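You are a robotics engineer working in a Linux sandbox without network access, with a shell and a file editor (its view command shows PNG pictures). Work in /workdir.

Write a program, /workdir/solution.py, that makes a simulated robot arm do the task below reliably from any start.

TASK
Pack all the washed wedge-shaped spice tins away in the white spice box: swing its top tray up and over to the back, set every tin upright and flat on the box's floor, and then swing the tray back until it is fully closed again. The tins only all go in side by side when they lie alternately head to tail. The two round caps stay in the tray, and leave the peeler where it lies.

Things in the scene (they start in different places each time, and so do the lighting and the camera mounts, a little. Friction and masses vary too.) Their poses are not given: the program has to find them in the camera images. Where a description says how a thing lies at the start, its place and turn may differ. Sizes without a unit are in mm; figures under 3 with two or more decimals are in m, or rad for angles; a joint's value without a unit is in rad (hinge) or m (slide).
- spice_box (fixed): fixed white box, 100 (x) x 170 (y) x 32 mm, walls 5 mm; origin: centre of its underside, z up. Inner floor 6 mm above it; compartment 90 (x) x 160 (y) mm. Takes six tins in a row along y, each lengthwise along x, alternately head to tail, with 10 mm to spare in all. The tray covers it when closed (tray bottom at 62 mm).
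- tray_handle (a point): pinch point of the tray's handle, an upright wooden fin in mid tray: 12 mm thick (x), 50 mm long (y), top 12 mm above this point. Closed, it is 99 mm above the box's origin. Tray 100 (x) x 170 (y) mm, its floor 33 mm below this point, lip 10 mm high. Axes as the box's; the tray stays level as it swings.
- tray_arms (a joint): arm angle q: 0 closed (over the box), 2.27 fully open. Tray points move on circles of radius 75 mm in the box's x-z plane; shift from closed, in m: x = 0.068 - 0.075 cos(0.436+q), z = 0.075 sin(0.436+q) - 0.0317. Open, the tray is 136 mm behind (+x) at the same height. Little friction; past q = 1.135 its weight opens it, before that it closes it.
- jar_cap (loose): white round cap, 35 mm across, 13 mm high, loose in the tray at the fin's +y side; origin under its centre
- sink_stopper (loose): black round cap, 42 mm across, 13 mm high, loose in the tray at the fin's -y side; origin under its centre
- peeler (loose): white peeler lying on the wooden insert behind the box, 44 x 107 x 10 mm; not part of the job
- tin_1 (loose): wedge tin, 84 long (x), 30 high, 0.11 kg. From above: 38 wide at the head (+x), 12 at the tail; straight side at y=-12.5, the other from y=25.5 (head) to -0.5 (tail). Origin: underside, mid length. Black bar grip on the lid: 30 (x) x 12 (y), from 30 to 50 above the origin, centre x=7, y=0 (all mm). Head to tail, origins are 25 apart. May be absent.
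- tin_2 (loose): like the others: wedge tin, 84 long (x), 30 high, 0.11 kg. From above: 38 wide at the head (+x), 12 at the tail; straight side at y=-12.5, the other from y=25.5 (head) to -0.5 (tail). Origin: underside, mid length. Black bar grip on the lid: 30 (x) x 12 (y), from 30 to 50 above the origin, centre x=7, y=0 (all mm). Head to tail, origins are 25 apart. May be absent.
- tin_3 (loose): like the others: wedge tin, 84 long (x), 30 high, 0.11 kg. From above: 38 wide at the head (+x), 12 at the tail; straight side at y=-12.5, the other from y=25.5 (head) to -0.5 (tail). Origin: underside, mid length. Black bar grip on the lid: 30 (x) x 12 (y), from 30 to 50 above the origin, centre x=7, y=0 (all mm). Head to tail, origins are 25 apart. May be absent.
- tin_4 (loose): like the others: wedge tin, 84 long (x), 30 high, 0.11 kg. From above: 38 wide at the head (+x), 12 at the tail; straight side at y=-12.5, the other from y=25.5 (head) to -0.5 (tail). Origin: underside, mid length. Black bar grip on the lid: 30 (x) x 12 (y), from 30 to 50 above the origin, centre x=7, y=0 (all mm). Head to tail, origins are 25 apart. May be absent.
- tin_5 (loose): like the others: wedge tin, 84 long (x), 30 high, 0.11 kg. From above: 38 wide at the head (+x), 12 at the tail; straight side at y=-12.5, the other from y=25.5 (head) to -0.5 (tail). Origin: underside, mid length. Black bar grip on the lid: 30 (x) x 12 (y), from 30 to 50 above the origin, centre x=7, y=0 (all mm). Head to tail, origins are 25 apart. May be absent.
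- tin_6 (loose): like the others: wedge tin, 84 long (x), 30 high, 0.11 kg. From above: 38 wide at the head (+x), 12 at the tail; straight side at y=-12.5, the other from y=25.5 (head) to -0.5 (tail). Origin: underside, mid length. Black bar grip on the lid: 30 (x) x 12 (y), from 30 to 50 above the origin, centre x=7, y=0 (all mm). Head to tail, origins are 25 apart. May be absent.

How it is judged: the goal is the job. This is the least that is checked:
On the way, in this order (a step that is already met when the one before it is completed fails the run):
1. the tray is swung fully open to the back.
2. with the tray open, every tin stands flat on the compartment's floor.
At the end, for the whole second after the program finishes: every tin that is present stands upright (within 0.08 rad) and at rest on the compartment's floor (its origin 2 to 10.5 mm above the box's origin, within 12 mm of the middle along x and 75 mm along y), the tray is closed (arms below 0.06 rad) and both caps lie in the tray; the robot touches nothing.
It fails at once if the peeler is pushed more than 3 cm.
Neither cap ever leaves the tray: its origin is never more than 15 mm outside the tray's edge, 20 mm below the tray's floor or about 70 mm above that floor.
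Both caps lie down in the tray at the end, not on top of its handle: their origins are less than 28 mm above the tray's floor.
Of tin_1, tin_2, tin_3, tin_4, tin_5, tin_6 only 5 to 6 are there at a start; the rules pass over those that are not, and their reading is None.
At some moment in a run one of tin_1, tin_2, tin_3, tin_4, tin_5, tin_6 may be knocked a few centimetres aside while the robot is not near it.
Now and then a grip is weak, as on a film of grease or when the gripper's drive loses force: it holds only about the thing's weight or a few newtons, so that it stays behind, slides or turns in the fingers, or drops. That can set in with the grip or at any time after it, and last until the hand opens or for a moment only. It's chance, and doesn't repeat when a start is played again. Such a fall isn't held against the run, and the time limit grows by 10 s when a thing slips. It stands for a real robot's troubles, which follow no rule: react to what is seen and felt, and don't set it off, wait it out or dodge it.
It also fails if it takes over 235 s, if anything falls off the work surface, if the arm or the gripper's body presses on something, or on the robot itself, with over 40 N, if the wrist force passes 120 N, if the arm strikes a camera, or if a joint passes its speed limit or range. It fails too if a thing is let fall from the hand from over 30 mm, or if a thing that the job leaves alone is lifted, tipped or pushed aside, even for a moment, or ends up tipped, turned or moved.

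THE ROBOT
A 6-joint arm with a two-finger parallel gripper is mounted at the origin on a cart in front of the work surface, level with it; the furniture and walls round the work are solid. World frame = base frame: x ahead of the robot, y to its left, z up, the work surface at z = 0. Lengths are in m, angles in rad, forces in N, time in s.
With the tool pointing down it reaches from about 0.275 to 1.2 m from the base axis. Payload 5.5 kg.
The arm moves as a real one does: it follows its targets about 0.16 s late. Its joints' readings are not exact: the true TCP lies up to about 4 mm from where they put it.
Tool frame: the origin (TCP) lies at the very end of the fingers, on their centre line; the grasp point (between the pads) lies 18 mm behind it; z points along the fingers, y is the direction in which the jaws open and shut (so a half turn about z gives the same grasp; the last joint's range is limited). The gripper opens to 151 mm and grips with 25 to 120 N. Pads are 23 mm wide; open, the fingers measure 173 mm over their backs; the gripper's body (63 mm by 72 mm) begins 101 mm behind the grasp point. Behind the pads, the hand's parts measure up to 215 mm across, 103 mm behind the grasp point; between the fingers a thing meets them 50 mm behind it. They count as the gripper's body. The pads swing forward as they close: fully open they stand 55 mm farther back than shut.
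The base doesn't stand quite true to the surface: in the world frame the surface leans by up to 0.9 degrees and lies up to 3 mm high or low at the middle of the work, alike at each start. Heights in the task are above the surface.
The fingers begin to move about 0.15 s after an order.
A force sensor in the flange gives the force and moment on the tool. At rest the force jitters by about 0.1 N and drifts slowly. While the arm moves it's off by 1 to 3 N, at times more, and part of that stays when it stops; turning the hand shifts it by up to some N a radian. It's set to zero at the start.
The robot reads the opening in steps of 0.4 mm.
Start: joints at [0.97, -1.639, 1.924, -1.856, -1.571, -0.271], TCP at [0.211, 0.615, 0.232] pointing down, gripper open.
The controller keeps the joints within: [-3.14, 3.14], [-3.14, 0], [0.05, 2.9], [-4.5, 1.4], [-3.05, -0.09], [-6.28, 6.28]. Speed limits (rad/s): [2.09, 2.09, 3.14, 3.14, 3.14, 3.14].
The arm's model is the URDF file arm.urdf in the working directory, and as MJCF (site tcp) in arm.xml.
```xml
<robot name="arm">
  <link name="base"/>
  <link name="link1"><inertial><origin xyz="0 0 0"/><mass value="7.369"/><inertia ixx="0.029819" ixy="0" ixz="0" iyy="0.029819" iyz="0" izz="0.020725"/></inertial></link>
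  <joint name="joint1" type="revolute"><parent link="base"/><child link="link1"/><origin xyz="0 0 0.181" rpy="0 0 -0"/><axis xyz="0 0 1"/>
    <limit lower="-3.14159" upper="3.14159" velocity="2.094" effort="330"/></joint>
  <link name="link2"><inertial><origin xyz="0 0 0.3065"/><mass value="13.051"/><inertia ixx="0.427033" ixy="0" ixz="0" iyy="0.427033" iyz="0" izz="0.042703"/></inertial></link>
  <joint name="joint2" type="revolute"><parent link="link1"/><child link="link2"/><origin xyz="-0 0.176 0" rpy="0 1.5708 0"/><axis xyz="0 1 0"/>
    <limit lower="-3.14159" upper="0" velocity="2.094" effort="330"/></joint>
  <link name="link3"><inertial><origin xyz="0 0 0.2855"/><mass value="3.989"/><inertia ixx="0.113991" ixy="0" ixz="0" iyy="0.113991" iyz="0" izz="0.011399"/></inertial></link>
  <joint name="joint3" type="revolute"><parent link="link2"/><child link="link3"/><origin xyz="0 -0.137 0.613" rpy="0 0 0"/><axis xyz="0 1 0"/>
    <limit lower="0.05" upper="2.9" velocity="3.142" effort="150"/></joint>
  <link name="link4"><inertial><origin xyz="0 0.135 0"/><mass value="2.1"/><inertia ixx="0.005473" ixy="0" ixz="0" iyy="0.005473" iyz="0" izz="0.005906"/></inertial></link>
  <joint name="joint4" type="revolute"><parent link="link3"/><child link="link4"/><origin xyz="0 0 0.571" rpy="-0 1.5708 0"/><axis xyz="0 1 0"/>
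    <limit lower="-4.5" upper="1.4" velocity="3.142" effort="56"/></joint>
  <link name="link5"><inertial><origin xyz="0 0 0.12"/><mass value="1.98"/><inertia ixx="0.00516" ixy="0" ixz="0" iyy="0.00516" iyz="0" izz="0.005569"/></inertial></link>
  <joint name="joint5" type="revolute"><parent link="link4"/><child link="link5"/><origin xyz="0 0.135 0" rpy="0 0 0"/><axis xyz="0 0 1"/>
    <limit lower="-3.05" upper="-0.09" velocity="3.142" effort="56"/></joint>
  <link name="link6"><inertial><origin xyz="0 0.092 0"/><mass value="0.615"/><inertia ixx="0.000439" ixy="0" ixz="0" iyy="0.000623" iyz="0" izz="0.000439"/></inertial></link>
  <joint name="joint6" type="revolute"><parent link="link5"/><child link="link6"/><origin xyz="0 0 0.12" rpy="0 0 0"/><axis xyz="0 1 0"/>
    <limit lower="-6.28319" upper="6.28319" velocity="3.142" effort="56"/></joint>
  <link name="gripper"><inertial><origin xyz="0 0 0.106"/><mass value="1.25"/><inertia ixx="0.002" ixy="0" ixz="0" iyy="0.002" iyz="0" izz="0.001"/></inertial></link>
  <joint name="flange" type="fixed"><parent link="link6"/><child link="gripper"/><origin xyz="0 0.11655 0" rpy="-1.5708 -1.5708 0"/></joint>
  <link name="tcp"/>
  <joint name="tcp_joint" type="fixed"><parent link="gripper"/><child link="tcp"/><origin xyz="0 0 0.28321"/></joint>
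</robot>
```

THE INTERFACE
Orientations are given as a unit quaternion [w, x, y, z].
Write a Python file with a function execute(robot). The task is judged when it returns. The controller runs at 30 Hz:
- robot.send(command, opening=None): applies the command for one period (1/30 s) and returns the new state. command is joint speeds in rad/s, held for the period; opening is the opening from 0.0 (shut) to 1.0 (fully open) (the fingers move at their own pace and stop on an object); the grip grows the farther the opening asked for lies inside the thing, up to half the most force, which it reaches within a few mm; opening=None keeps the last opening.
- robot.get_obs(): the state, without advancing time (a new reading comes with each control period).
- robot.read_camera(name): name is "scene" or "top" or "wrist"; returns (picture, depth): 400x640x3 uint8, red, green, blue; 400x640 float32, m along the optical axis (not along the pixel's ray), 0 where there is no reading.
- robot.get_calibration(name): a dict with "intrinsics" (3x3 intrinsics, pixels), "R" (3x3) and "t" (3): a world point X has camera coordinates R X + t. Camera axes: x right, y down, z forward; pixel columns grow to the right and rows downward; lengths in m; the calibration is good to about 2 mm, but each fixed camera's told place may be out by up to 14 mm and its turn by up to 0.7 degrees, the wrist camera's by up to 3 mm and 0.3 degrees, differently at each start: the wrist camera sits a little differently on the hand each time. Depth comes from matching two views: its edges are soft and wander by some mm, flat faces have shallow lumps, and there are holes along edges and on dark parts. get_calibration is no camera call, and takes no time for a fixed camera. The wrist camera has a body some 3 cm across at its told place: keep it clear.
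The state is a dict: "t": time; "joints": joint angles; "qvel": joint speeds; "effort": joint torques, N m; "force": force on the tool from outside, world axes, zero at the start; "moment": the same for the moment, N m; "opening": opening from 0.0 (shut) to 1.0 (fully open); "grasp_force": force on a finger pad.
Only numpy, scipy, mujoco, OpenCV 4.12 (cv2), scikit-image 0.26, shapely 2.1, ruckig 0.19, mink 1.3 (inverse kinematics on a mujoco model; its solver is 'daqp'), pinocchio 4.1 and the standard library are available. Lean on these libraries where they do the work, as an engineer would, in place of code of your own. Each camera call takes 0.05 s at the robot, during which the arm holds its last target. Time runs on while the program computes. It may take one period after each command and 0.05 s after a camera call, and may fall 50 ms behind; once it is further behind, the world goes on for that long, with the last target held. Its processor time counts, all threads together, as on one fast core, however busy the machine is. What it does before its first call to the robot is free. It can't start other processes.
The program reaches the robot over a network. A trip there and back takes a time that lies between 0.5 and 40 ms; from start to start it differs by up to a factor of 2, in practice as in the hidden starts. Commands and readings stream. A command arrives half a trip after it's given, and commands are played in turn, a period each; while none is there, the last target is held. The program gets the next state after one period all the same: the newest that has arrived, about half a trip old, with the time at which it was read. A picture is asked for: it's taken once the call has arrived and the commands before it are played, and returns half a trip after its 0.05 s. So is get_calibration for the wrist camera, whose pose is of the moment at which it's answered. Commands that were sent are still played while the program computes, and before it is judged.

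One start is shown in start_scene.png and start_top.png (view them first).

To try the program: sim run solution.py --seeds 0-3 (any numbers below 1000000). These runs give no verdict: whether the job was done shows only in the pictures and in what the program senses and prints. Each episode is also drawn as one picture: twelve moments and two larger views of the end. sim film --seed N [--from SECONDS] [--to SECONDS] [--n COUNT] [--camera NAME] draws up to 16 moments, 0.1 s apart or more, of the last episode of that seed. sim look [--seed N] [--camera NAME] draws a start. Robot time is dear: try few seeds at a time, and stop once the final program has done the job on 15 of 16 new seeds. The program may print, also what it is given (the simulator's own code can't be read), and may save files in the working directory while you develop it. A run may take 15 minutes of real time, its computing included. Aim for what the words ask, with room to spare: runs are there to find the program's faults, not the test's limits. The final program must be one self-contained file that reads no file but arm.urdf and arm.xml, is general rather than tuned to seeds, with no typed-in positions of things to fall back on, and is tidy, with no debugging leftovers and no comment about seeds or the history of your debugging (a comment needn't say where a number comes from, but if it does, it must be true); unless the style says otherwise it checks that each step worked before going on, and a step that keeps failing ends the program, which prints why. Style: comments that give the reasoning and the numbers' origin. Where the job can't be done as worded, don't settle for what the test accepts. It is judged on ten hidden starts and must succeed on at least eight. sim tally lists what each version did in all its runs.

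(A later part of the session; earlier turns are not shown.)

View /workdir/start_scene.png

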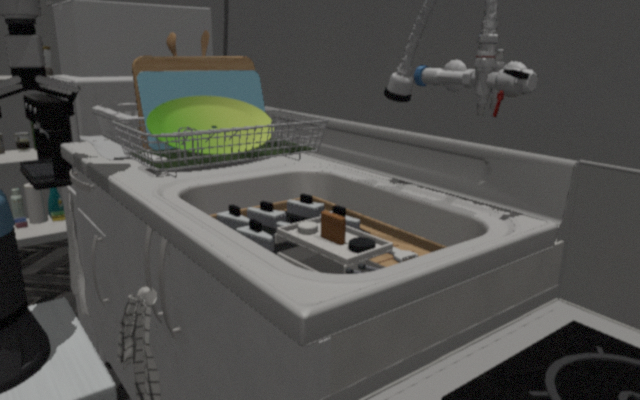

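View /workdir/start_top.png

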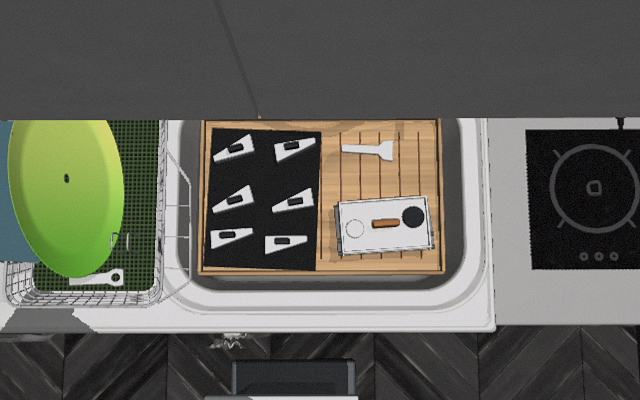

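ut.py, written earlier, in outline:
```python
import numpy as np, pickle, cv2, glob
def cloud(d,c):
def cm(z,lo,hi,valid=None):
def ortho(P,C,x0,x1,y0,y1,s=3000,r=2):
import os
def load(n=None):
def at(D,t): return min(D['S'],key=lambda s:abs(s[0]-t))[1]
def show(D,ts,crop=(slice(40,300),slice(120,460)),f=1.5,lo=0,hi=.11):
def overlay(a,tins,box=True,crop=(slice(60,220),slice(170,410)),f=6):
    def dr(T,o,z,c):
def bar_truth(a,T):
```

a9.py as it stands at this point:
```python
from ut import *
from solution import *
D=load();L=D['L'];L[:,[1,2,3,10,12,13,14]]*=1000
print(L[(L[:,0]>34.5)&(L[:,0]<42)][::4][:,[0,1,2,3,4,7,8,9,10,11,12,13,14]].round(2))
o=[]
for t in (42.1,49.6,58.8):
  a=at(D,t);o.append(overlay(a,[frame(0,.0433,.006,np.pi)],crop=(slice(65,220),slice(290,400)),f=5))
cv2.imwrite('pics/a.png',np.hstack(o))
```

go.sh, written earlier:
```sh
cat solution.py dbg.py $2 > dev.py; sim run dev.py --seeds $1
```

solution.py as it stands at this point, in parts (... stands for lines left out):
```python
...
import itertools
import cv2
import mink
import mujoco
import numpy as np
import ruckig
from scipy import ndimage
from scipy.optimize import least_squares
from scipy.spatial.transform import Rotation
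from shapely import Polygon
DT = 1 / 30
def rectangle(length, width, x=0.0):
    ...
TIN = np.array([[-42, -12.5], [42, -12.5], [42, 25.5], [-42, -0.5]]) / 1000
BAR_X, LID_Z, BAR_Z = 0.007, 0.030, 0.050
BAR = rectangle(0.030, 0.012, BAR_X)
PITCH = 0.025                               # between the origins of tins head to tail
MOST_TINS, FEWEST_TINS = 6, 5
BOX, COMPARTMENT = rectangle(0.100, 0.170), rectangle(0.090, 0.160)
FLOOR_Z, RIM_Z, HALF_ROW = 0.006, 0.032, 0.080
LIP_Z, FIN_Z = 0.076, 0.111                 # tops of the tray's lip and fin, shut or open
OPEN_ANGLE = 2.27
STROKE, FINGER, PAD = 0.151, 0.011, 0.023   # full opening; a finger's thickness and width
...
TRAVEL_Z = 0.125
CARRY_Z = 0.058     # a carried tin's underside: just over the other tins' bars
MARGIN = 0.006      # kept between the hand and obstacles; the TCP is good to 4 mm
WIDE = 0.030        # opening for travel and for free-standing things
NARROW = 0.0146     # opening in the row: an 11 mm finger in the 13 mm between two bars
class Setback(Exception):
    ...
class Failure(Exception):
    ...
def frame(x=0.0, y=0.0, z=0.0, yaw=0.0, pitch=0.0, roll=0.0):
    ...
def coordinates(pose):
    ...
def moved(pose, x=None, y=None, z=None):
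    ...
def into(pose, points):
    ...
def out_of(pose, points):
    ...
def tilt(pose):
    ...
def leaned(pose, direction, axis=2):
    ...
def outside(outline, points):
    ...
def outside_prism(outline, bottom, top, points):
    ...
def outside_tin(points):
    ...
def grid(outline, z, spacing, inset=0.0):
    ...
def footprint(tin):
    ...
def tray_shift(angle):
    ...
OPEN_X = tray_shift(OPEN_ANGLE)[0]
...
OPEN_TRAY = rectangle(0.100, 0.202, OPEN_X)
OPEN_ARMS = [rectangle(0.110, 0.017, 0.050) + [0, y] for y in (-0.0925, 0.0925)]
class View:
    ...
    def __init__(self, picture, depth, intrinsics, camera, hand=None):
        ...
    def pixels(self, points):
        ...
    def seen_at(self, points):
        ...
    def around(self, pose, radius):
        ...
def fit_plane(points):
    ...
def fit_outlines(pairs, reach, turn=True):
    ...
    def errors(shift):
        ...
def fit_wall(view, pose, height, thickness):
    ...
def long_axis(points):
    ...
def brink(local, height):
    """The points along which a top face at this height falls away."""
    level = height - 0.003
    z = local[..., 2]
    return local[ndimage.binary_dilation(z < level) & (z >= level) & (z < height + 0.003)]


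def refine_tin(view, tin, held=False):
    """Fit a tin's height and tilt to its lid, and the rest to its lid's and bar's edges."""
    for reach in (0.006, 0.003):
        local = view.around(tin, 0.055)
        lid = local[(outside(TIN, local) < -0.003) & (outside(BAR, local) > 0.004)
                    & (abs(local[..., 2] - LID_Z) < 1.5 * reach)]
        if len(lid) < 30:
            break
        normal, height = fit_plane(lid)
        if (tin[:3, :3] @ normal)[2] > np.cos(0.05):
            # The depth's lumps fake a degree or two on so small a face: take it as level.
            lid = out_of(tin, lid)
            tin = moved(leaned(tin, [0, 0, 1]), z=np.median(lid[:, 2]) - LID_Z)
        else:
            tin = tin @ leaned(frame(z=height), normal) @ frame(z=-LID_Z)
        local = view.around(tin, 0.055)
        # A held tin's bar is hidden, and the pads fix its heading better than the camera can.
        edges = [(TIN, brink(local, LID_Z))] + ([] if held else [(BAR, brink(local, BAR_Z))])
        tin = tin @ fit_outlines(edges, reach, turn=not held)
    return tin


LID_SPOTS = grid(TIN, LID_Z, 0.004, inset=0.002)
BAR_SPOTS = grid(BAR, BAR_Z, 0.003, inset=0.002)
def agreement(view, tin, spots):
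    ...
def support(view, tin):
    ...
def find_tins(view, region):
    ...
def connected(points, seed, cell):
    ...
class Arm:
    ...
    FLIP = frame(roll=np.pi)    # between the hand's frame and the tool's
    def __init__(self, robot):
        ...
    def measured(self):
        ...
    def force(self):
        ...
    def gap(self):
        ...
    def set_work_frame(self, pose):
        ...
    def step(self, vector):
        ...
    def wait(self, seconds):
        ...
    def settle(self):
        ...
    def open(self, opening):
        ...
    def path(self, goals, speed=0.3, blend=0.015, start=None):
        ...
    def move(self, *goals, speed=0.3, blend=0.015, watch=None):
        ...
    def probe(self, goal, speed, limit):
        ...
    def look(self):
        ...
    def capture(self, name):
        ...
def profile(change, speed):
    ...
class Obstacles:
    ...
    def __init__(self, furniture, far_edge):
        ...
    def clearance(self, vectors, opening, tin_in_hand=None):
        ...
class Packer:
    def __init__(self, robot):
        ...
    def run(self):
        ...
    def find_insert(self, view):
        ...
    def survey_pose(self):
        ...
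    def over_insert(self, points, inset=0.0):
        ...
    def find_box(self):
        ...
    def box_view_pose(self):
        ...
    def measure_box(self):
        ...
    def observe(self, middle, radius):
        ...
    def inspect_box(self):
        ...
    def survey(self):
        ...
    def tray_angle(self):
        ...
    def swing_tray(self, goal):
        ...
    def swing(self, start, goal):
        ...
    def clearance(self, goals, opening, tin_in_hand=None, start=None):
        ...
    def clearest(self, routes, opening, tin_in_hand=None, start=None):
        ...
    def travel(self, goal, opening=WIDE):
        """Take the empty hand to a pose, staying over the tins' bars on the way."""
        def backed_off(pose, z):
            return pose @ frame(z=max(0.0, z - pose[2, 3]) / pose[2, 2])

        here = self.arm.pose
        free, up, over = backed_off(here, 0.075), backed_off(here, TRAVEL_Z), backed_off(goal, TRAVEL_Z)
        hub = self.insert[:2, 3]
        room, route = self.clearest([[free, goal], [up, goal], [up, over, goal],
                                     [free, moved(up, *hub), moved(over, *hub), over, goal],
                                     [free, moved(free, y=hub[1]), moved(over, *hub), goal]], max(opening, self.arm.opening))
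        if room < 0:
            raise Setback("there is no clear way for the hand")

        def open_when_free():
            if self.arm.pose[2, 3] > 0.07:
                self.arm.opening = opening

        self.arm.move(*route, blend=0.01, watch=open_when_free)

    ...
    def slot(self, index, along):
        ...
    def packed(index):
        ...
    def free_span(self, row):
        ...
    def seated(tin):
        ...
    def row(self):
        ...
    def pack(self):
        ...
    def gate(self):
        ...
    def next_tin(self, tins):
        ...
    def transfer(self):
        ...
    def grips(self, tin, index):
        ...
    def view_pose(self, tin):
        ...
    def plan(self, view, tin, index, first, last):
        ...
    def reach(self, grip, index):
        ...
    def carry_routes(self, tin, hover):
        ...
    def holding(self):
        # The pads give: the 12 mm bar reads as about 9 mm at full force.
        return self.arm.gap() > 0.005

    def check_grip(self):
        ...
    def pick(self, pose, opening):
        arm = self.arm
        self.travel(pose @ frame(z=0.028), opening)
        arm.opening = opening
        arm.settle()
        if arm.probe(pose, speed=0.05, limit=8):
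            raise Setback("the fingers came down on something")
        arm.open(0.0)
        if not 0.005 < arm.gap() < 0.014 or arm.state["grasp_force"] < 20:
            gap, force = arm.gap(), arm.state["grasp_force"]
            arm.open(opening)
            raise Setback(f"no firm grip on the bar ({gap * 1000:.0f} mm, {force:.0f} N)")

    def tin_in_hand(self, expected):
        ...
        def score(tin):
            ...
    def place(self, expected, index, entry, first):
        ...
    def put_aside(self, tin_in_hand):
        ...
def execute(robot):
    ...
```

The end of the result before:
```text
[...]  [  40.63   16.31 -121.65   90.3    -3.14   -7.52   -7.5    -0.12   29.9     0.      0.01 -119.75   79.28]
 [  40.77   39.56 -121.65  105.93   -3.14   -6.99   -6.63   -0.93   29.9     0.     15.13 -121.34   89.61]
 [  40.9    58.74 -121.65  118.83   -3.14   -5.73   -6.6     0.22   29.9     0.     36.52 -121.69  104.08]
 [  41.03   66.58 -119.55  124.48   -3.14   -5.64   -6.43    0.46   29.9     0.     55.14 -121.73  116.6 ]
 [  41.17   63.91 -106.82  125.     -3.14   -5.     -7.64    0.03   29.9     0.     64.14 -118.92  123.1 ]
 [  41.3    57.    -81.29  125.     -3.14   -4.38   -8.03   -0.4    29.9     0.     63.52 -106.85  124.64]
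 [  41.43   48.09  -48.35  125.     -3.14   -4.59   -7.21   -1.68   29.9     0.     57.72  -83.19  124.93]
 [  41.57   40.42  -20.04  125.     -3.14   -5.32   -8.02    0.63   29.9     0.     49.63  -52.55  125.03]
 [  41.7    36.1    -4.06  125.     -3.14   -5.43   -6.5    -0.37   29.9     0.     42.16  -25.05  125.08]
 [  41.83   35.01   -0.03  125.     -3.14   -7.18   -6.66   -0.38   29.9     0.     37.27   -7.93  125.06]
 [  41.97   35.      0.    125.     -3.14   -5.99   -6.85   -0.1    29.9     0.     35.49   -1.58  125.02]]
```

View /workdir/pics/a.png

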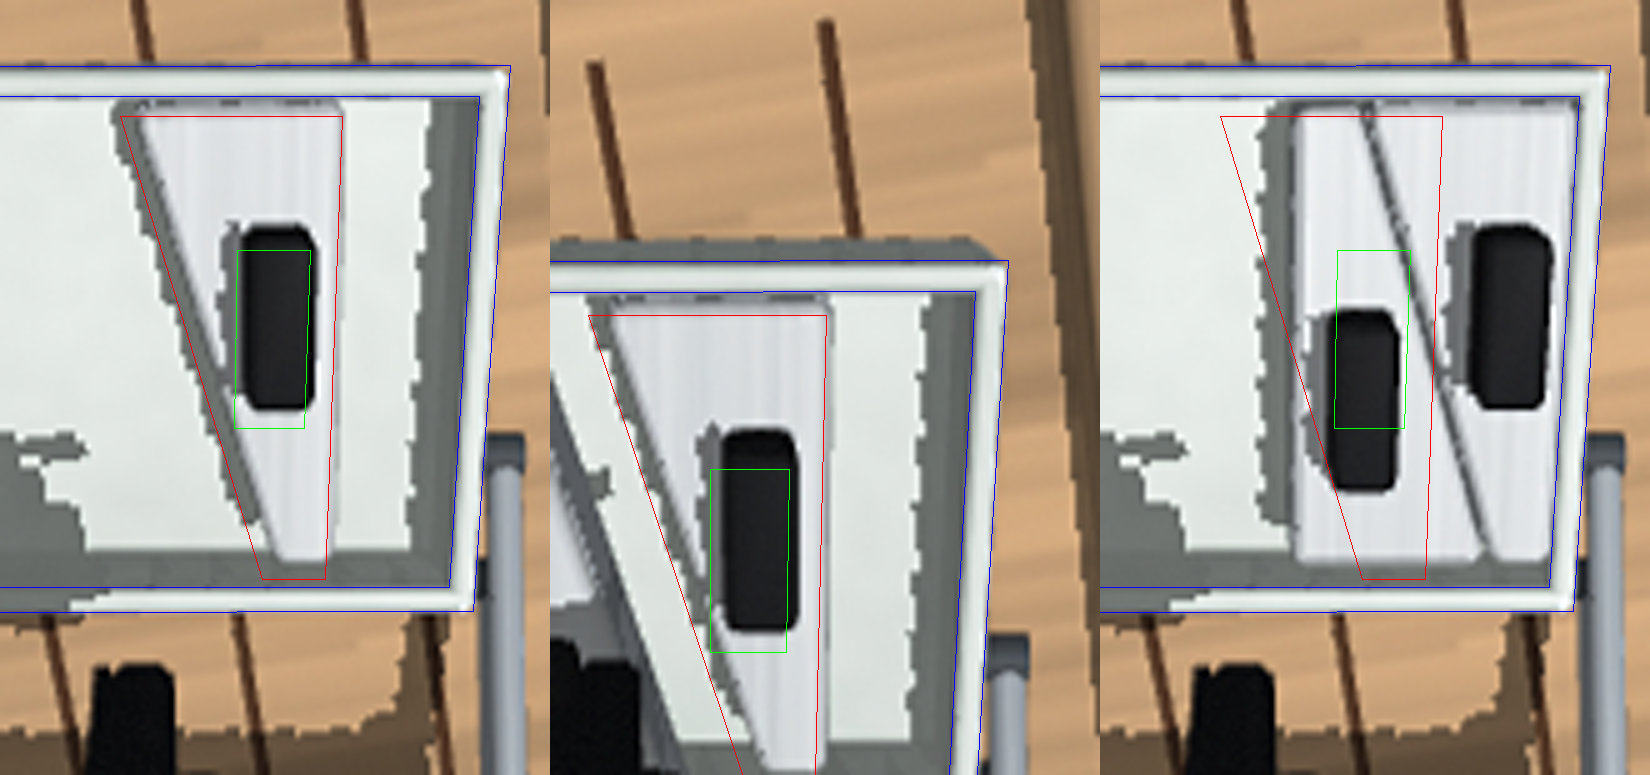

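```bash
cd /workdir; cat > ed.py <<'E'
s=open('solution.py').read()
def rep(a,b):
    global s
    assert s.count(a)==1,(s.count(a),a); s=s.replace(a,b)
def between(a,b,new):
    global s
    assert s.count(a)==1,(s.count(a),a); i=s.index(a);j=s.index(b,i); s=s[:i]+new+s[j:]
def save(): open('solution.py','w').write(s)
E
python3 - <<'E'
from ed import *
rep('''def refine_tin(''','''# The lid as the depth shows it: rounding and blur take 1.2 mm off each long side (measured
# on held tins). On a wedge that would otherwise read as a shift along its length.
LID = TIN + np.array([[0, 1], [0, 1], [0, -1], [0, -1]]) * 0.0012


def refine_tin(''')
rep("edges = [(TIN, brink","edges = [(LID, brink")
rep('''        # The pads give: the 12 mm bar reads as about 9 mm at full force.
        return self.arm.gap() > 0.005''','''        # The pads give: the 12 mm bar reads as 7 mm, or 5 mm when it has slid to their tips.
        return self.arm.gap() > 0.002''')
rep("if not 0.005 < arm.gap()","if not 0.004 < arm.gap()")
rep("[[free, goal], [up, goal], [up, over, goal],","[[free, goal], [free, moved(free, y=goal[1, 3]), goal], [up, goal], [up, over, goal],")
save()
E
cat > a9.py <<'E'
from ut import *
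from solution import *
D=load()
for i,t in enumerate((34.8,49.6,68.7,82.8,97.5,112.2)):
    g=frame(.007,0,.0335+(.007 if i==4 else 0),np.pi*(i%2));a=at(D,t);V=View(*a);T=a[4]@np.linalg.inv(g);R=refine_tin(V,T,True)
    print(coordinates(np.linalg.inv(T)@R)[:3]*1000)
E
python3 a9.py; sed -i 's/^VERB=True/VERB=False/' dbg.py; cat >> dbg.py <<'E'
    L=np.array(_L);w=(L[:,10]>.003)&(L[:,10]<.0135)&(L[:,3]>.05)&(L[:,3]<.1)&(L[:,11]<45)&(L[:,0]>30)&(abs(L[:,4]+np.pi/2)>1e-4)
    if w.any():print('weak',L[w][::max(1,w.sum()//8)][:,[0,11]].round(1).tolist())
E
time bash go.sh 1-3
```

```text
[ 0.5174 -0.6757 -1.0323]
[ 1.1987  1.1878 -0.8504]
[-3.1848 -0.938  -0.9766]
[ 1.0933  1.0665 -0.8787]
[ 0.9865 -0.9056 -0.973 ]
[ 0.0902  1.114  -0.8639]
seed 1: ran (128.47 s, 2.89 s of it while the program computed)
  peaks (forces smoothed over 0.04 s; joint_speed as a share of its limit): {'wrist_N': 12.98, 'joint_speed': 0.82}
  printed:
    found the box and 6 tins
      16.3 find_box ('(499.5 46.4 87.6 | -9.6 0.6 0.2)', array([ 1.3443, -1.8257, -1.243 ]), '(65.3 -122.3 0.0 | 9.6 0.0 0.0)', array([0.2844, 0.481 ]), ['(99.0 -161.1 3.2 | -260.7 0.0 0.0)', '(98.0 -268.2 3.0 | -100.4 0.0 0.0)', '(11.1 -170.1 2.9 | -253.9 0.0 0.0)', '(176.3 -153.5 3.4 | -70.7 0.0 0.0)', '(33.6 -291.6 2.2 | -257.8 0.0 0.0)', '(192.7 -271.3 3.2 | -256.9 0.0 0.0)'], 4919)
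      25.1 tray_angle 2.27
      27.0 measure_box (498.9 46.6 87.6 | -9.7 0.6 0.2)
      28.8 observe (12.2 -170.1 0.4 | -253.2 0.0 0.0)1.00
      28.8 plan grip (7.0 0.0 33.5 | 0.0 0.0 0.0) open 30.0 legs 3 entry -37.0 span -67.5 54.5
      34.5 tin_in_hand (0.1 -0.5 -1.3 | 0.0 0.0 -0.0) gap 7.2 F 61
      40.5 observe (0.1 38.3 5.9 | -179.9 0.0 0.0)1.00
      42.7 observe (178.3 -155.9 -0.1 | -70.7 0.0 0.0)0.92 (101.0 -161.5 -0.3 | -260.6 0.0 0.0)1.00
      42.7 plan grip (7.0 -0.0 33.5 | -180.0 0.0 0.0) open 30.0 legs 4 entry -6.8 span -12.8 67.5
      48.9 tin_in_hand (1.4 0.8 -1.1 | 0.0 0.0 0.0) gap 7.2 F 62
      56.9 observe (-1.8 63.8 5.9 | -179.8 0.0 0.0)1.00 (-2.1 40.5 5.8 | -0.2 0.0 0.0)1.00
      59.1 observe (30.3 -280.6 0.3 | -70.8 0.0 0.0)0.99 (99.9 -271.2 0.4 | -99.7 0.0 0.0)1.00
      59.1 plan grip (7.0 0.0 33.5 | 0.0 0.0 0.0) open 30.0 legs 3 entry -9.0 span -15.0 54.5
      66.9 tin_in_hand (0.6 -0.7 -1.3 | 0.0 0.0 -0.0) gap 7.2 F 61
      73.5 observe (-2.6 42.4 5.8 | 0.0 0.0 0.0)0.93 (0.3 18.6 5.9 | -179.8 0.0 0.0)1.00 (-1.2 67.1 5.9 | -179.6 0.0 0.0)0.99
      75.7 observe (101.0 -270.7 0.1 | -100.2 0.0 0.0)0.99
      75.7 plan grip (7.0 -0.0 33.5 | -180.0 0.0 0.0) open 30.0 legs 3 entry 13.5 span 7.5 67.5
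      81.5 tin_in_hand (2.3 0.7 -0.9 | 0.0 0.0 0.0) gap 9.8 F 31
      88.0 observe (-1.9 -6.6 5.8 | 0.3 0.0 0.0)0.99 (0.7 18.6 5.8 | -179.2 0.0 0.0)1.00 (-1.8 67.2 5.9 | -179.2 0.0 0.0)1.00 (-2.6 42.8 5.9 | -0.1 0.0 0.0)0.88
      90.4 observe (179.0 -156.5 -0.7 | -70.8 0.0 0.0)0.98
      90.4 plan grip (7.0 0.0 33.5 | 0.0 0.0 0.0) open 30.0 legs 4 entry 38.5 span 32.5 54.5
      97.2 tin_in_hand (0.5 -0.8 -1.0 | 0.0 0.0 0.0) gap 7.2 F 61
      103.8 observe (-1.8 -7.0 5.8 | 0.4 0.0 0.0)0.96 (0.7 18.7 5.8 | -179.0 0.0 0.0)1.00 (0.5 -30.7 5.7 | -179.6 0.0 0.0)1.00 (-1.6 67.0 5.9 | -179.8 0.0 0.0)1.00 (-2.2 42.8 5.8 | 0.1 0.0 0.0)0.97
      106.0 observe (194.3 -272.3 -0.5 | -256.3 0.0 0.0)1.00
      106.0 plan grip (7.0 -0.0 33.5 | -180.0 0.0 0.0) open 30.0 legs 3 entry 62.5 span 57.5 67.5
      111.8 tin_in_hand (1.1 0.9 -1.1 | 0.0 0.0 0.0) gap 7.2 F 62
      116.9 observe (-2.2 -62.4 5.6 | -0.5 0.0 0.0)0.97 (-2.3 -7.1 5.8 | 0.3 0.0 0.0)0.90 (0.8 18.6 5.8 | -178.8 0.0 0.0)1.00 (0.6 -30.9 5.6 | -179.9 0.0 0.0)0.99 (-1.5 67.1 5.9 | -179.7 0.0 0.0)1.00 (-2.6 42.9 5.9 | -0.2 0.0 0.0)0.93
      127.0 tray_angle 0.0
    done: 6 tins packed and the tray shut at 127 s
    d/r_2273906.pkl
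    weak [[78.8, 30.1], [79.4, 30.1], [79.9, 31.4], [80.4, 31.4], [81.0, 31.4], [81.5, 31.4], [82.2, 31.4], [82.7, 31.4], [83.2, 31.4]]
seed 2: ran (153.63 s, 4.4 s of it while the program computed)
  peaks (forces smoothed over 0.04 s; joint_speed as a share of its limit): {'wrist_N': 26.46, 'joint_speed': 0.82}
  printed:
    found the box and 5 tins
      16.0 find_box ('(496.1 46.1 87.7 | -8.1 0.6 0.2)', array([ 2.14  ,  1.6609, -0.1883]), '(79.8 -125.6 0.0 | 8.1 0.0 0.0)', array([0.31  , 0.4816]), ['(171.8 -275.3 2.2 | -86.5 0.0 0.0)', '(106.8 -279.1 1.8 | -90.3 0.0 0.0)', '(-9.9 -185.8 1.2 | -270.2 0.0 0.0)', '(179.7 -165.4 2.2 | -254.9 0.0 0.0)', '(-1.5 -290.5 1.2 | -242.7 0.0 0.0)'], 4759)
      24.8 tray_angle 2.27
      26.8 measure_box (495.4 46.4 87.7 | -8.2 0.6 0.2)
      28.8 observe (-8.9 -182.6 0.5 | -270.7 0.0 0.0)0.99
      28.8 plan grip (7.0 0.0 33.5 | 0.0 0.0 0.0) open 30.0 legs 3 entry -40.0 span -67.5 54.5
      34.8 tin_in_hand (-0.5 0.1 -1.1 | 0.0 0.0 0.0) gap 7.2 F 61
    42 s: the hand ran into something
      43.2 observe (-8.8 -183.2 0.6 | -271.0 0.0 0.0)0.99
      43.2 plan grip (7.0 0.0 33.5 | 0.0 0.0 0.0) open 30.0 legs 3 entry -40.0 span -67.5 54.5
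      49.2 tin_in_hand (0.0 0.1 -1.4 | 0.0 0.0 -0.0) gap 7.2 F 61
      56.6 observe (-0.4 41.7 6.0 | -179.9 0.0 0.0)1.00
      58.9 observe (-0.2 -288.3 0.4 | -242.5 0.0 0.0)0.98
      58.9 plan grip (7.0 -0.0 33.5 | -180.0 0.0 0.0) open 30.0 legs 3 entry -10.7 span -16.7 67.5
    62 s: no firm grip on the bar (12 mm, 3 N)
      63.8 observe (0.1 -287.6 0.4 | -242.7 0.0 0.0)0.99
      63.8 plan grip (7.0 -0.0 33.5 | -180.0 0.0 0.0) open 30.0 legs 3 entry -10.7 span -16.7 67.5
      70.0 tin_in_hand (1.1 0.2 -1.1 | 0.0 0.0 0.0) gap 7.2 F 61
      79.1 observe (-2.8 42.4 6.1 | 0.2 0.0 0.0)0.90 (0.1 67.1 6.2 | -179.7 0.0 0.0)1.00
      81.2 observe (108.7 -279.1 -0.3 | -89.4 0.0 0.0)1.00 (174.0 -275.0 -0.2 | -85.7 0.0 0.0)0.94
      81.2 plan grip (7.0 0.0 33.5 | 0.0 0.0 0.0) open 30.0 legs 3 entry -11.0 span -17.0 54.5
      87.2 tin_in_hand (0.7 -0.0 -0.9 | 0.0 0.0 0.0) gap 7.2 F 61
      94.0 observe (0.4 66.8 6.3 | -179.6 0.0 0.0)1.00 (-2.6 42.5 6.2 | 0.5 0.0 0.0)0.92 (0.2 17.2 5.9 | -180.0 0.0 0.0)0.99
      96.2 observe 
    96 s: a tin is no longer where it was
      99.4 observe (174.1 -273.5 -0.2 | -85.5 0.0 0.0)0.92
      99.4 plan grip (7.0 -0.0 33.5 | -180.0 0.0 0.0) open 30.0 legs 3 entry 14.0 span 8.0 67.5
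      105.3 tin_in_hand (2.9 0.2 -1.1 | 0.0 0.0 -0.0) gap 7.2 F 61
      112.0 observe (-2.9 41.9 6.2 | 0.2 0.0 0.0)0.90 (0.2 66.9 6.2 | -179.7 0.0 0.0)1.00 (1.0 17.4 6.0 | -179.9 0.0 0.0)1.00 (-2.0 -7.5 5.8 | 0.1 0.0 0.0)0.99
      115.7 observe (-2.1 -8.1 7.7 | -0.3 0.0 0.0)0.92 (4.3 16.9 7.5 | -179.9 0.0 0.0)0.83 (-1.9 41.3 7.8 | 0.3 0.0 0.0)0.89 (3.0 67.2 7.7 | -177.4 0.0 0.0)0.88 (146.9 -131.9 2.1 | -254.7 0.0 0.0)0.92
      119.5 observe (0.8 17.3 5.9 | -180.0 0.0 0.0)1.00 (0.3 66.9 6.2 | -180.1 0.0 0.0)1.00 (-3.1 41.9 6.1 | -0.2 0.0 0.0)0.93 (-2.1 -7.6 5.8 | 0.1 0.0 0.0)0.96
      121.5 observe (144.6 -128.8 -0.2 | -255.4 0.0 0.0)0.90
      121.5 plan grip (8.2 0.0 35.2 | 0.0 -8.6 0.0) open 30.0 legs 5 entry 39.0 span 33.0 54.5
      127.7 tin_in_hand (-2.6 -0.3 -1.1 | 0.0 0.0 0.0) gap 6.8 F 62
      134.5 observe (-2.2 42.3 6.1 | 0.9 0.0 0.0)0.95 (0.1 66.9 6.3 | -179.9 0.0 0.0)1.00 (1.4 17.2 5.9 | -180.7 0.0 0.0)1.00 (-0.0 -31.8 5.7 | -180.2 0.0 0.0)1.00 (-2.5 -7.9 5.9 | 0.1 0.0 0.0)0.99
      138.2 observe (-1.8 42.0 7.8 | 0.5 0.0 0.0)0.90 (-1.9 -8.0 7.8 | 1.2 0.0 0.0)0.91 (3.5 67.2 7.8 | -179.0 0.0 0.0)0.74 (3.6 16.7 7.6 | -179.4 0.0 0.0)0.80 (2.5 -32.2 7.5 | -180.6 0.0 0.0)0.85
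      142.0 observe (0.2 66.9 6.2 | -179.9 0.0 0.0)1.00 (-2.8 42.0 6.1 | 0.4 0.0 0.0)0.89 (0.9 17.5 6.0 | -179.7 0.0 0.0)1.00 (-3.1 -8.2 5.7 | 0.5 0.0 0.0)0.90 (-0.0 -32.0 5.7 | -180.1 0.0 0.0)1.00
      152.2 tray_angle 0.0
    done: 5 tins packed and the tray shut at 152 s
    d/r_2274180.pkl
    weak [[35.7, 13.6], [35.7, 12.8], [35.8, 8.6]]
seed 3: ran (138.27 s, 3.34 s of it while the program computed)
  peaks (forces smoothed over 0.04 s; joint_speed as a share of its limit): {'wrist_N': 27.22, 'joint_speed': 0.82}
  printed:
    found the box and 6 tins
      16.2 find_box ('(480.5 43.2 87.9 | 4.8 0.6 0.4)', array([-0.014 ,  0.0631, -1.3934]), '(58.2 -135.2 0.0 | -4.8 0.0 0.0)', array([0.2956, 0.4825]), ['(157.3 -201.5 3.4 | -276.1 0.0 0.0)', '(85.7 -180.2 3.0 | -109.0 0.0 0.0)', '(70.9 -285.0 2.7 | -91.1 0.0 0.0)', '(154.1 -301.7 3.1 | -295.0 0.0 0.0)', '(-38.2 -164.4 2.8 | -107.3 0.0 0.0)', '(-26.1 -294.1 2.2 | -270.1 0.0 0.0)'], 4520)
      25.0 tray_angle 2.27
      27.0 measure_box (479.8 43.3 87.9 | 4.8 0.6 0.4)
      28.8 observe (-36.8 -165.1 -0.3 | -108.5 0.0 0.0)0.98
      28.8 plan grip (7.0 0.0 33.5 | 0.0 0.0 0.0) open 30.0 legs 3 entry -43.0 span -67.5 54.5
    39 s: the tin in the hand can't be made out
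      40.7 observe (-38.3 -249.9 -0.4 | -279.3 0.0 0.0)0.96 (-35.7 -144.5 -0.1 | -91.7 0.0 0.0)0.99
      40.7 plan grip (7.0 0.0 33.5 | 0.0 0.0 0.0) open 30.0 legs 3 entry -43.0 span -67.5 54.5
      46.8 tin_in_hand (0.5 -0.6 -0.9 | 0.0 0.0 -0.0) gap 7.2 F 61
      52.8 observe (0.0 44.3 5.5 | -180.0 0.0 0.0)0.99
      55.0 observe (157.9 -200.2 -0.4 | -275.6 0.0 0.0)1.00 (86.7 -180.2 -0.3 | -107.9 0.0 0.0)0.99
      55.0 plan grip (7.0 -0.0 33.5 | -180.0 0.0 0.0) open 30.0 legs 3 entry -12.8 span -18.8 67.5
      61.1 tin_in_hand (2.1 0.7 -1.1 | 0.0 0.0 0.0) gap 7.2 F 61
      69.4 observe (-2.3 42.1 5.5 | -0.3 0.0 0.0)1.00 (0.5 67.5 5.4 | -179.7 0.0 0.0)1.00
      71.5 observe (-38.1 -249.8 0.0 | -279.8 0.0 0.0)0.99
      71.5 plan grip (7.0 0.0 33.5 | 0.0 0.0 0.0) open 30.0 legs 3 entry -10.5 span -16.5 54.5
      77.5 tin_in_hand (-0.2 -0.6 -0.9 | 0.0 0.0 0.0) gap 7.2 F 61
      84.3 observe (0.7 67.1 5.4 | -179.7 0.0 0.0)1.00 (-3.1 42.1 5.4 | 0.5 0.0 0.0)0.96 (0.3 17.4 5.3 | -180.0 0.0 0.0)0.98
      86.6 observe (70.8 -286.2 -0.3 | -91.5 0.0 0.0)0.91 (153.5 -301.0 -0.2 | -295.1 0.0 0.0)0.99
      86.6 plan grip (7.0 -0.0 33.5 | -180.0 0.0 0.0) open 30.0 legs 3 entry 14.0 span 8.0 67.5
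      92.4 tin_in_hand (2.4 0.9 -1.1 | 0.0 0.0 0.0) gap 7.2 F 61
      99.2 observe (-3.4 41.9 5.4 | 0.1 0.0 0.0)0.88 (0.8 67.3 5.4 | -180.0 0.0 0.0)1.00 (0.4 17.7 5.4 | -179.9 0.0 0.0)1.00 (-2.8 -7.5 5.4 | 0.6 0.0 0.0)0.97
      101.5 observe (158.1 -200.3 -0.6 | -276.4 0.0 0.0)0.98
      101.5 plan grip (7.0 0.0 33.5 | 0.0 0.0 0.0) open 30.0 legs 3 entry 39.0 span 33.0 54.5
      107.2 tin_in_hand (-0.3 -0.5 -7.1 | 0.0 0.0 -0.0) gap 5.3 F 67
      113.9 observe (0.3 -32.1 5.4 | -180.3 0.0 0.0)0.98 (0.7 67.4 5.4 | -179.5 0.0 0.0)1.00 (-2.4 -7.8 5.5 | 0.3 0.0 0.0)0.89 (-3.3 41.9 5.4 | 0.3 0.0 0.0)0.87 (0.6 17.6 5.5 | -179.5 0.0 0.0)1.00
      116.0 observe (153.5 -300.9 -0.3 | -295.4 0.0 0.0)1.00
      116.0 plan grip (7.0 -0.0 33.5 | -180.0 0.0 0.0) open 30.0 legs 3 entry 62.5 span 57.5 67.5
      121.6 tin_in_hand (0.8 0.7 -1.5 | 0.0 0.0 0.0) gap 7.2 F 62
      126.7 observe (0.5 17.6 5.4 | -180.0 0.0 0.0)1.00 (0.2 -32.1 5.4 | -180.0 0.0 0.0)1.00 (0.6 67.3 5.4 | -179.5 0.0 0.0)1.00 (-0.9 -62.1 5.5 | -0.3 0.0 0.0)1.00 (-3.4 42.1 5.5 | 0.2 0.0 0.0)0.90 (-2.8 -7.8 5.4 | 0.7 0.0 0.0)0.95
      136.8 tray_angle 0.0
    done: 6 tins packed and the tray shut at 137 s
    d/r_2274020.pkl
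    weak [[106.8, 13.6], [106.8, 13.0], [106.8, 8.8], [106.8, 7.9]]
seed 1 drawn, picture: /workdir/pics/film_9_1.png
seed 2 drawn, picture: /workdir/pics/film_9_2.png
seed 3 drawn, picture: /workdir/pics/film_9_3.png
3 run

real	3m17.442s
user	0m0.030s
sys	0m0.011s
```

```bash
cd /workdir; cat > a9.py <<'E'
from ut import *
from solution import *
D=load('d/r_2274180.pkl');L=D['L'];L[:,[1,2,3,10,12,13,14]]*=1000
print(L[(L[:,0]>35.3)&(L[:,0]<37)][::2][:,[0,1,2,3,4,7,8,9,10,11,14]].round(2))
show(D,[96.2,121.5,127.7]);a=cv2.imread('pics/a.png')
D=load('d/r_2274020.pkl');L=D['L'];L[:,[1,2,3,10,12,13,14]]*=1000
print(L[(L[:,0]>31)&(L[:,0]<35)][::3][:,[0,1,2,3,4,7,8,9,10,11,14]].round(2))
show(D,[28.8,34.5,40.7]);cv2.imwrite('pics/a.png',np.vstack([a,cv2.imread('pics/a.png')]))
E
python3 a9.py
```

View /workdir/pics/a.png

```text
[[35.33 -7.47 40.05 76.64 -3.14 -0.9   1.52 -1.94  7.19 61.41 80.33]
 [35.4  -7.47 40.05 76.64 -3.14 -1.71  1.96 -1.23  7.19 61.41 78.25]
 [35.47 -7.47 40.05 76.64 -3.14 -1.6   1.75 -1.39  7.19 61.41 77.19]
 [35.53 -7.47 40.05 76.64 -3.14 -1.6   1.94 -1.04  7.19 61.41 76.78]
 [35.6  -7.47 40.05 76.64 -3.14 -1.07  1.36 -1.08  7.19 61.41 76.67]
 [35.67 -7.47 40.05 76.6  -3.14 -0.92  1.56 -1.11  7.19 61.33 76.66]
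 [35.73 -7.47 40.05 75.7  -3.14 -1.03  1.51 -1.04 10.98 12.78 76.54]
 [35.8  -7.47 40.05 73.78 -3.14 -0.55  1.78 -1.61  5.68 66.53 76.32]
 [35.87 -7.47 40.05 71.8  -3.14 -0.68  2.11 -0.8   5.68 66.68 75.4 ]
 [35.93 -7.47 40.05 69.81 -3.14 -0.79  1.73 -0.92  5.68 66.68 73.92]
 [36.   -7.47 40.05 67.83 -3.14 -0.86  1.94 -0.35  5.68 66.68 72.14]
 [36.07 -7.47 40.05 65.84 -3.14 -2.17  1.66 -0.87  5.68 66.68 70.17]
 [36.13 -7.47 40.05 63.85 -3.14 -1.81  2.23 -1.3   5.68 66.68 68.28]
 [36.2  -7.47 40.05 61.87 -3.14 -0.99  1.88 -0.99  5.68 66.68 66.3 ]
 [36.27 -7.47 40.05 59.88 -3.14 -1.84  1.83 -0.98  5.68 66.68 64.35]
 [36.33 -7.47 40.05 57.9  -3.14 -1.41  1.91 -0.88  5.68 66.68 62.25]
 [36.4  -7.47 40.05 55.91 -3.14 -1.46  1.37 -1.6   5.68 66.68 60.33]
 [36.47 -7.47 40.05 53.92 -3.14 -1.32  1.13 -1.09  5.68 66.68 58.35]
 [36.53 -7.47 40.05 51.94 -3.14 -0.67  1.65 -0.52  5.68 66.68 56.38]
 [36.6  -7.47 40.05 49.95 -3.14 -0.74  1.41 -1.27  5.68 66.68 54.4 ]
 [36.67 -7.47 40.05 47.96 -3.14 -0.92  1.47 -0.28  5.68 66.68 52.36]
 [36.73 -7.47 40.05 45.98 -3.14 -1.05  1.94 -0.8   5.68 66.68 50.4 ]
 [36.8  -7.47 40.05 43.99 -3.14 -0.88  2.01 -1.3   5.68 66.68 48.46]
 [36.87 -7.47 40.05 42.43 -3.14 -0.45  1.82 -1.64  5.68 66.68 46.45]
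 [36.93 -7.47 40.05 42.14 -3.14 -3.45  1.19 21.71  5.68 69.77 44.8 ]]
[[  31.01  -38.99 -171.69   33.18   -1.89   -1.64   -1.44   -0.44   29.9     0.     34.1 ]
 [  31.11  -38.99 -171.69   33.18   -1.89   -1.2    -1.62   -0.08   29.9     0.     33.39]
 [  31.21  -38.99 -171.69   33.18   -1.89   -1.39   -1.68   -0.23   29.9     0.     33.26]
 [  31.31  -38.99 -171.69   33.18   -1.89   -1.39   -1.67   -0.21   28.39    0.     33.2 ]
 [  31.41  -38.99 -171.69   33.18   -1.89   -0.98   -2.15    1.15   13.25    4.44   33.19]
 [  31.51  -38.99 -171.69   33.18   -1.89   -2.06   -0.63    9.02    7.19   58.86   33.87]
 [  31.61  -38.99 -171.69   33.18   -1.89   -1.96   -0.54    8.91    7.19   58.87   33.92]
 [  31.71  -38.99 -171.69   33.46   -1.89   -2.19   -0.63    8.92    7.19   58.87   33.89]
 [  31.81  -38.99 -171.69   37.57   -1.89   -1.19   -2.27    0.24    7.19   58.56   34.04]
 [  31.91  -38.99 -171.69   49.01   -1.89   -1.28   -1.17   -4.35    7.19   58.62   36.09]
 [  32.01  -38.99 -171.69   65.11   -1.89   -1.92   -1.32   -3.18    7.19   58.62   44.22]
 [  32.11  -38.99 -171.69   80.26   -1.89   -1.2    -2.88   -1.22    7.19   58.64   57.56]
 [  32.21  -38.7  -171.36   89.23   -1.91   -2.51   -1.68   -0.54    7.19   58.66   72.31]
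 [  32.31  -37.56 -170.05   91.46   -1.95   -1.35   -2.41   -0.21    7.19   58.67   83.63]
 [  32.41  -35.43 -167.61   91.5    -2.03   -2.38   -2.54   -0.71    7.19   58.67   89.15]
 [  32.51  -32.31 -164.03   91.5    -2.15   -2.56   -2.99   -1.85    7.19   58.67   90.81]
 [  32.61  -28.25 -159.38   91.5    -2.31   -2.12   -3.6    -1.91    7.19   58.68   91.24]
 [  32.71  -23.75 -154.21   91.5    -2.49   -0.65   -1.15   -0.31    7.19   58.7    91.33]
 [  32.81  -19.22 -149.02   91.5    -2.66   -2.96   -0.25   -0.14    7.19   58.69   91.38]
 [  32.91  -14.94 -144.11   91.5    -2.83   -2.86   -2.03   -1.23    7.19   58.68   91.45]
 [  33.01  -11.49 -140.15   91.5    -2.97   -3.67   -2.05   -0.82    7.19   58.67   91.37]
 [  33.11   -9.03 -136.39   91.5    -3.06   -2.92   -1.04   -1.14    7.19   58.66   91.36]
 [  33.21   -7.56 -128.36   91.5    -3.12   -3.03   -0.72   -2.18    7.19   58.66   91.45]
 [  33.31   -7.04 -113.88   91.5    -3.14   -2.06   -3.09   -0.48    7.19   58.67   91.4 ]
 [  33.41   -7.    -94.97   91.5    -3.14   -1.09   -2.73   -1.68    7.19   58.67   91.42]
 [  33.51   -7.    -75.38   91.5    -3.14   -3.05   -1.46    0.72    7.19   58.65   91.4 ]
 [  33.61   -7.    -55.79   91.5    -3.14   -0.72   -0.72   -0.72    7.19   58.65   91.39]
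 [  33.71   -7.    -36.21   91.5    -3.14   -1.03    0.56   -1.35    7.19   58.64   91.42]
 [  33.81   -7.    -16.62   91.5    -3.14   -2.55    0.22   -1.25    7.19   58.64   91.39]
 [  33.91   -7.      2.97   91.5    -3.14   -1.63   -0.01   -3.12    7.19   58.64   91.43]
 [  34.01   -7.     21.84   91.5    -3.14   -1.24   -1.07   -0.88    7.19   58.64   91.44]
 [  34.11   -7.     35.72   91.5    -3.14   -1.06   -0.64   -0.91    7.19   58.64   91.42]
 [  34.21   -7.     42.06   91.5    -3.14   -0.72    0.46   -0.99    7.19   58.64   91.39]
 [  34.31   -7.     43.     91.5    -3.14   -1.3     0.     -2.1     7.19   58.64   91.45]
 [  34.41   -7.     43.     91.5    -3.14   -2.48   -0.35   -1.68    7.19   58.64   91.42]
 [  34.51   -7.     43.     91.5    -3.14   -1.83   -0.19   -1.55    7.19   58.64   91.41]
 [  34.61   -7.     43.     91.5    -3.14   -1.63   -0.79   -1.61    7.19   58.64   91.39]
 [  34.83   -7.     42.97   91.5    -3.14   -1.67   -0.61   -1.7     7.19   58.64   91.39]
 [  34.92   -7.     40.77   91.5    -3.14   -1.56   -0.41   -1.6     7.19   58.64   91.41]]
```

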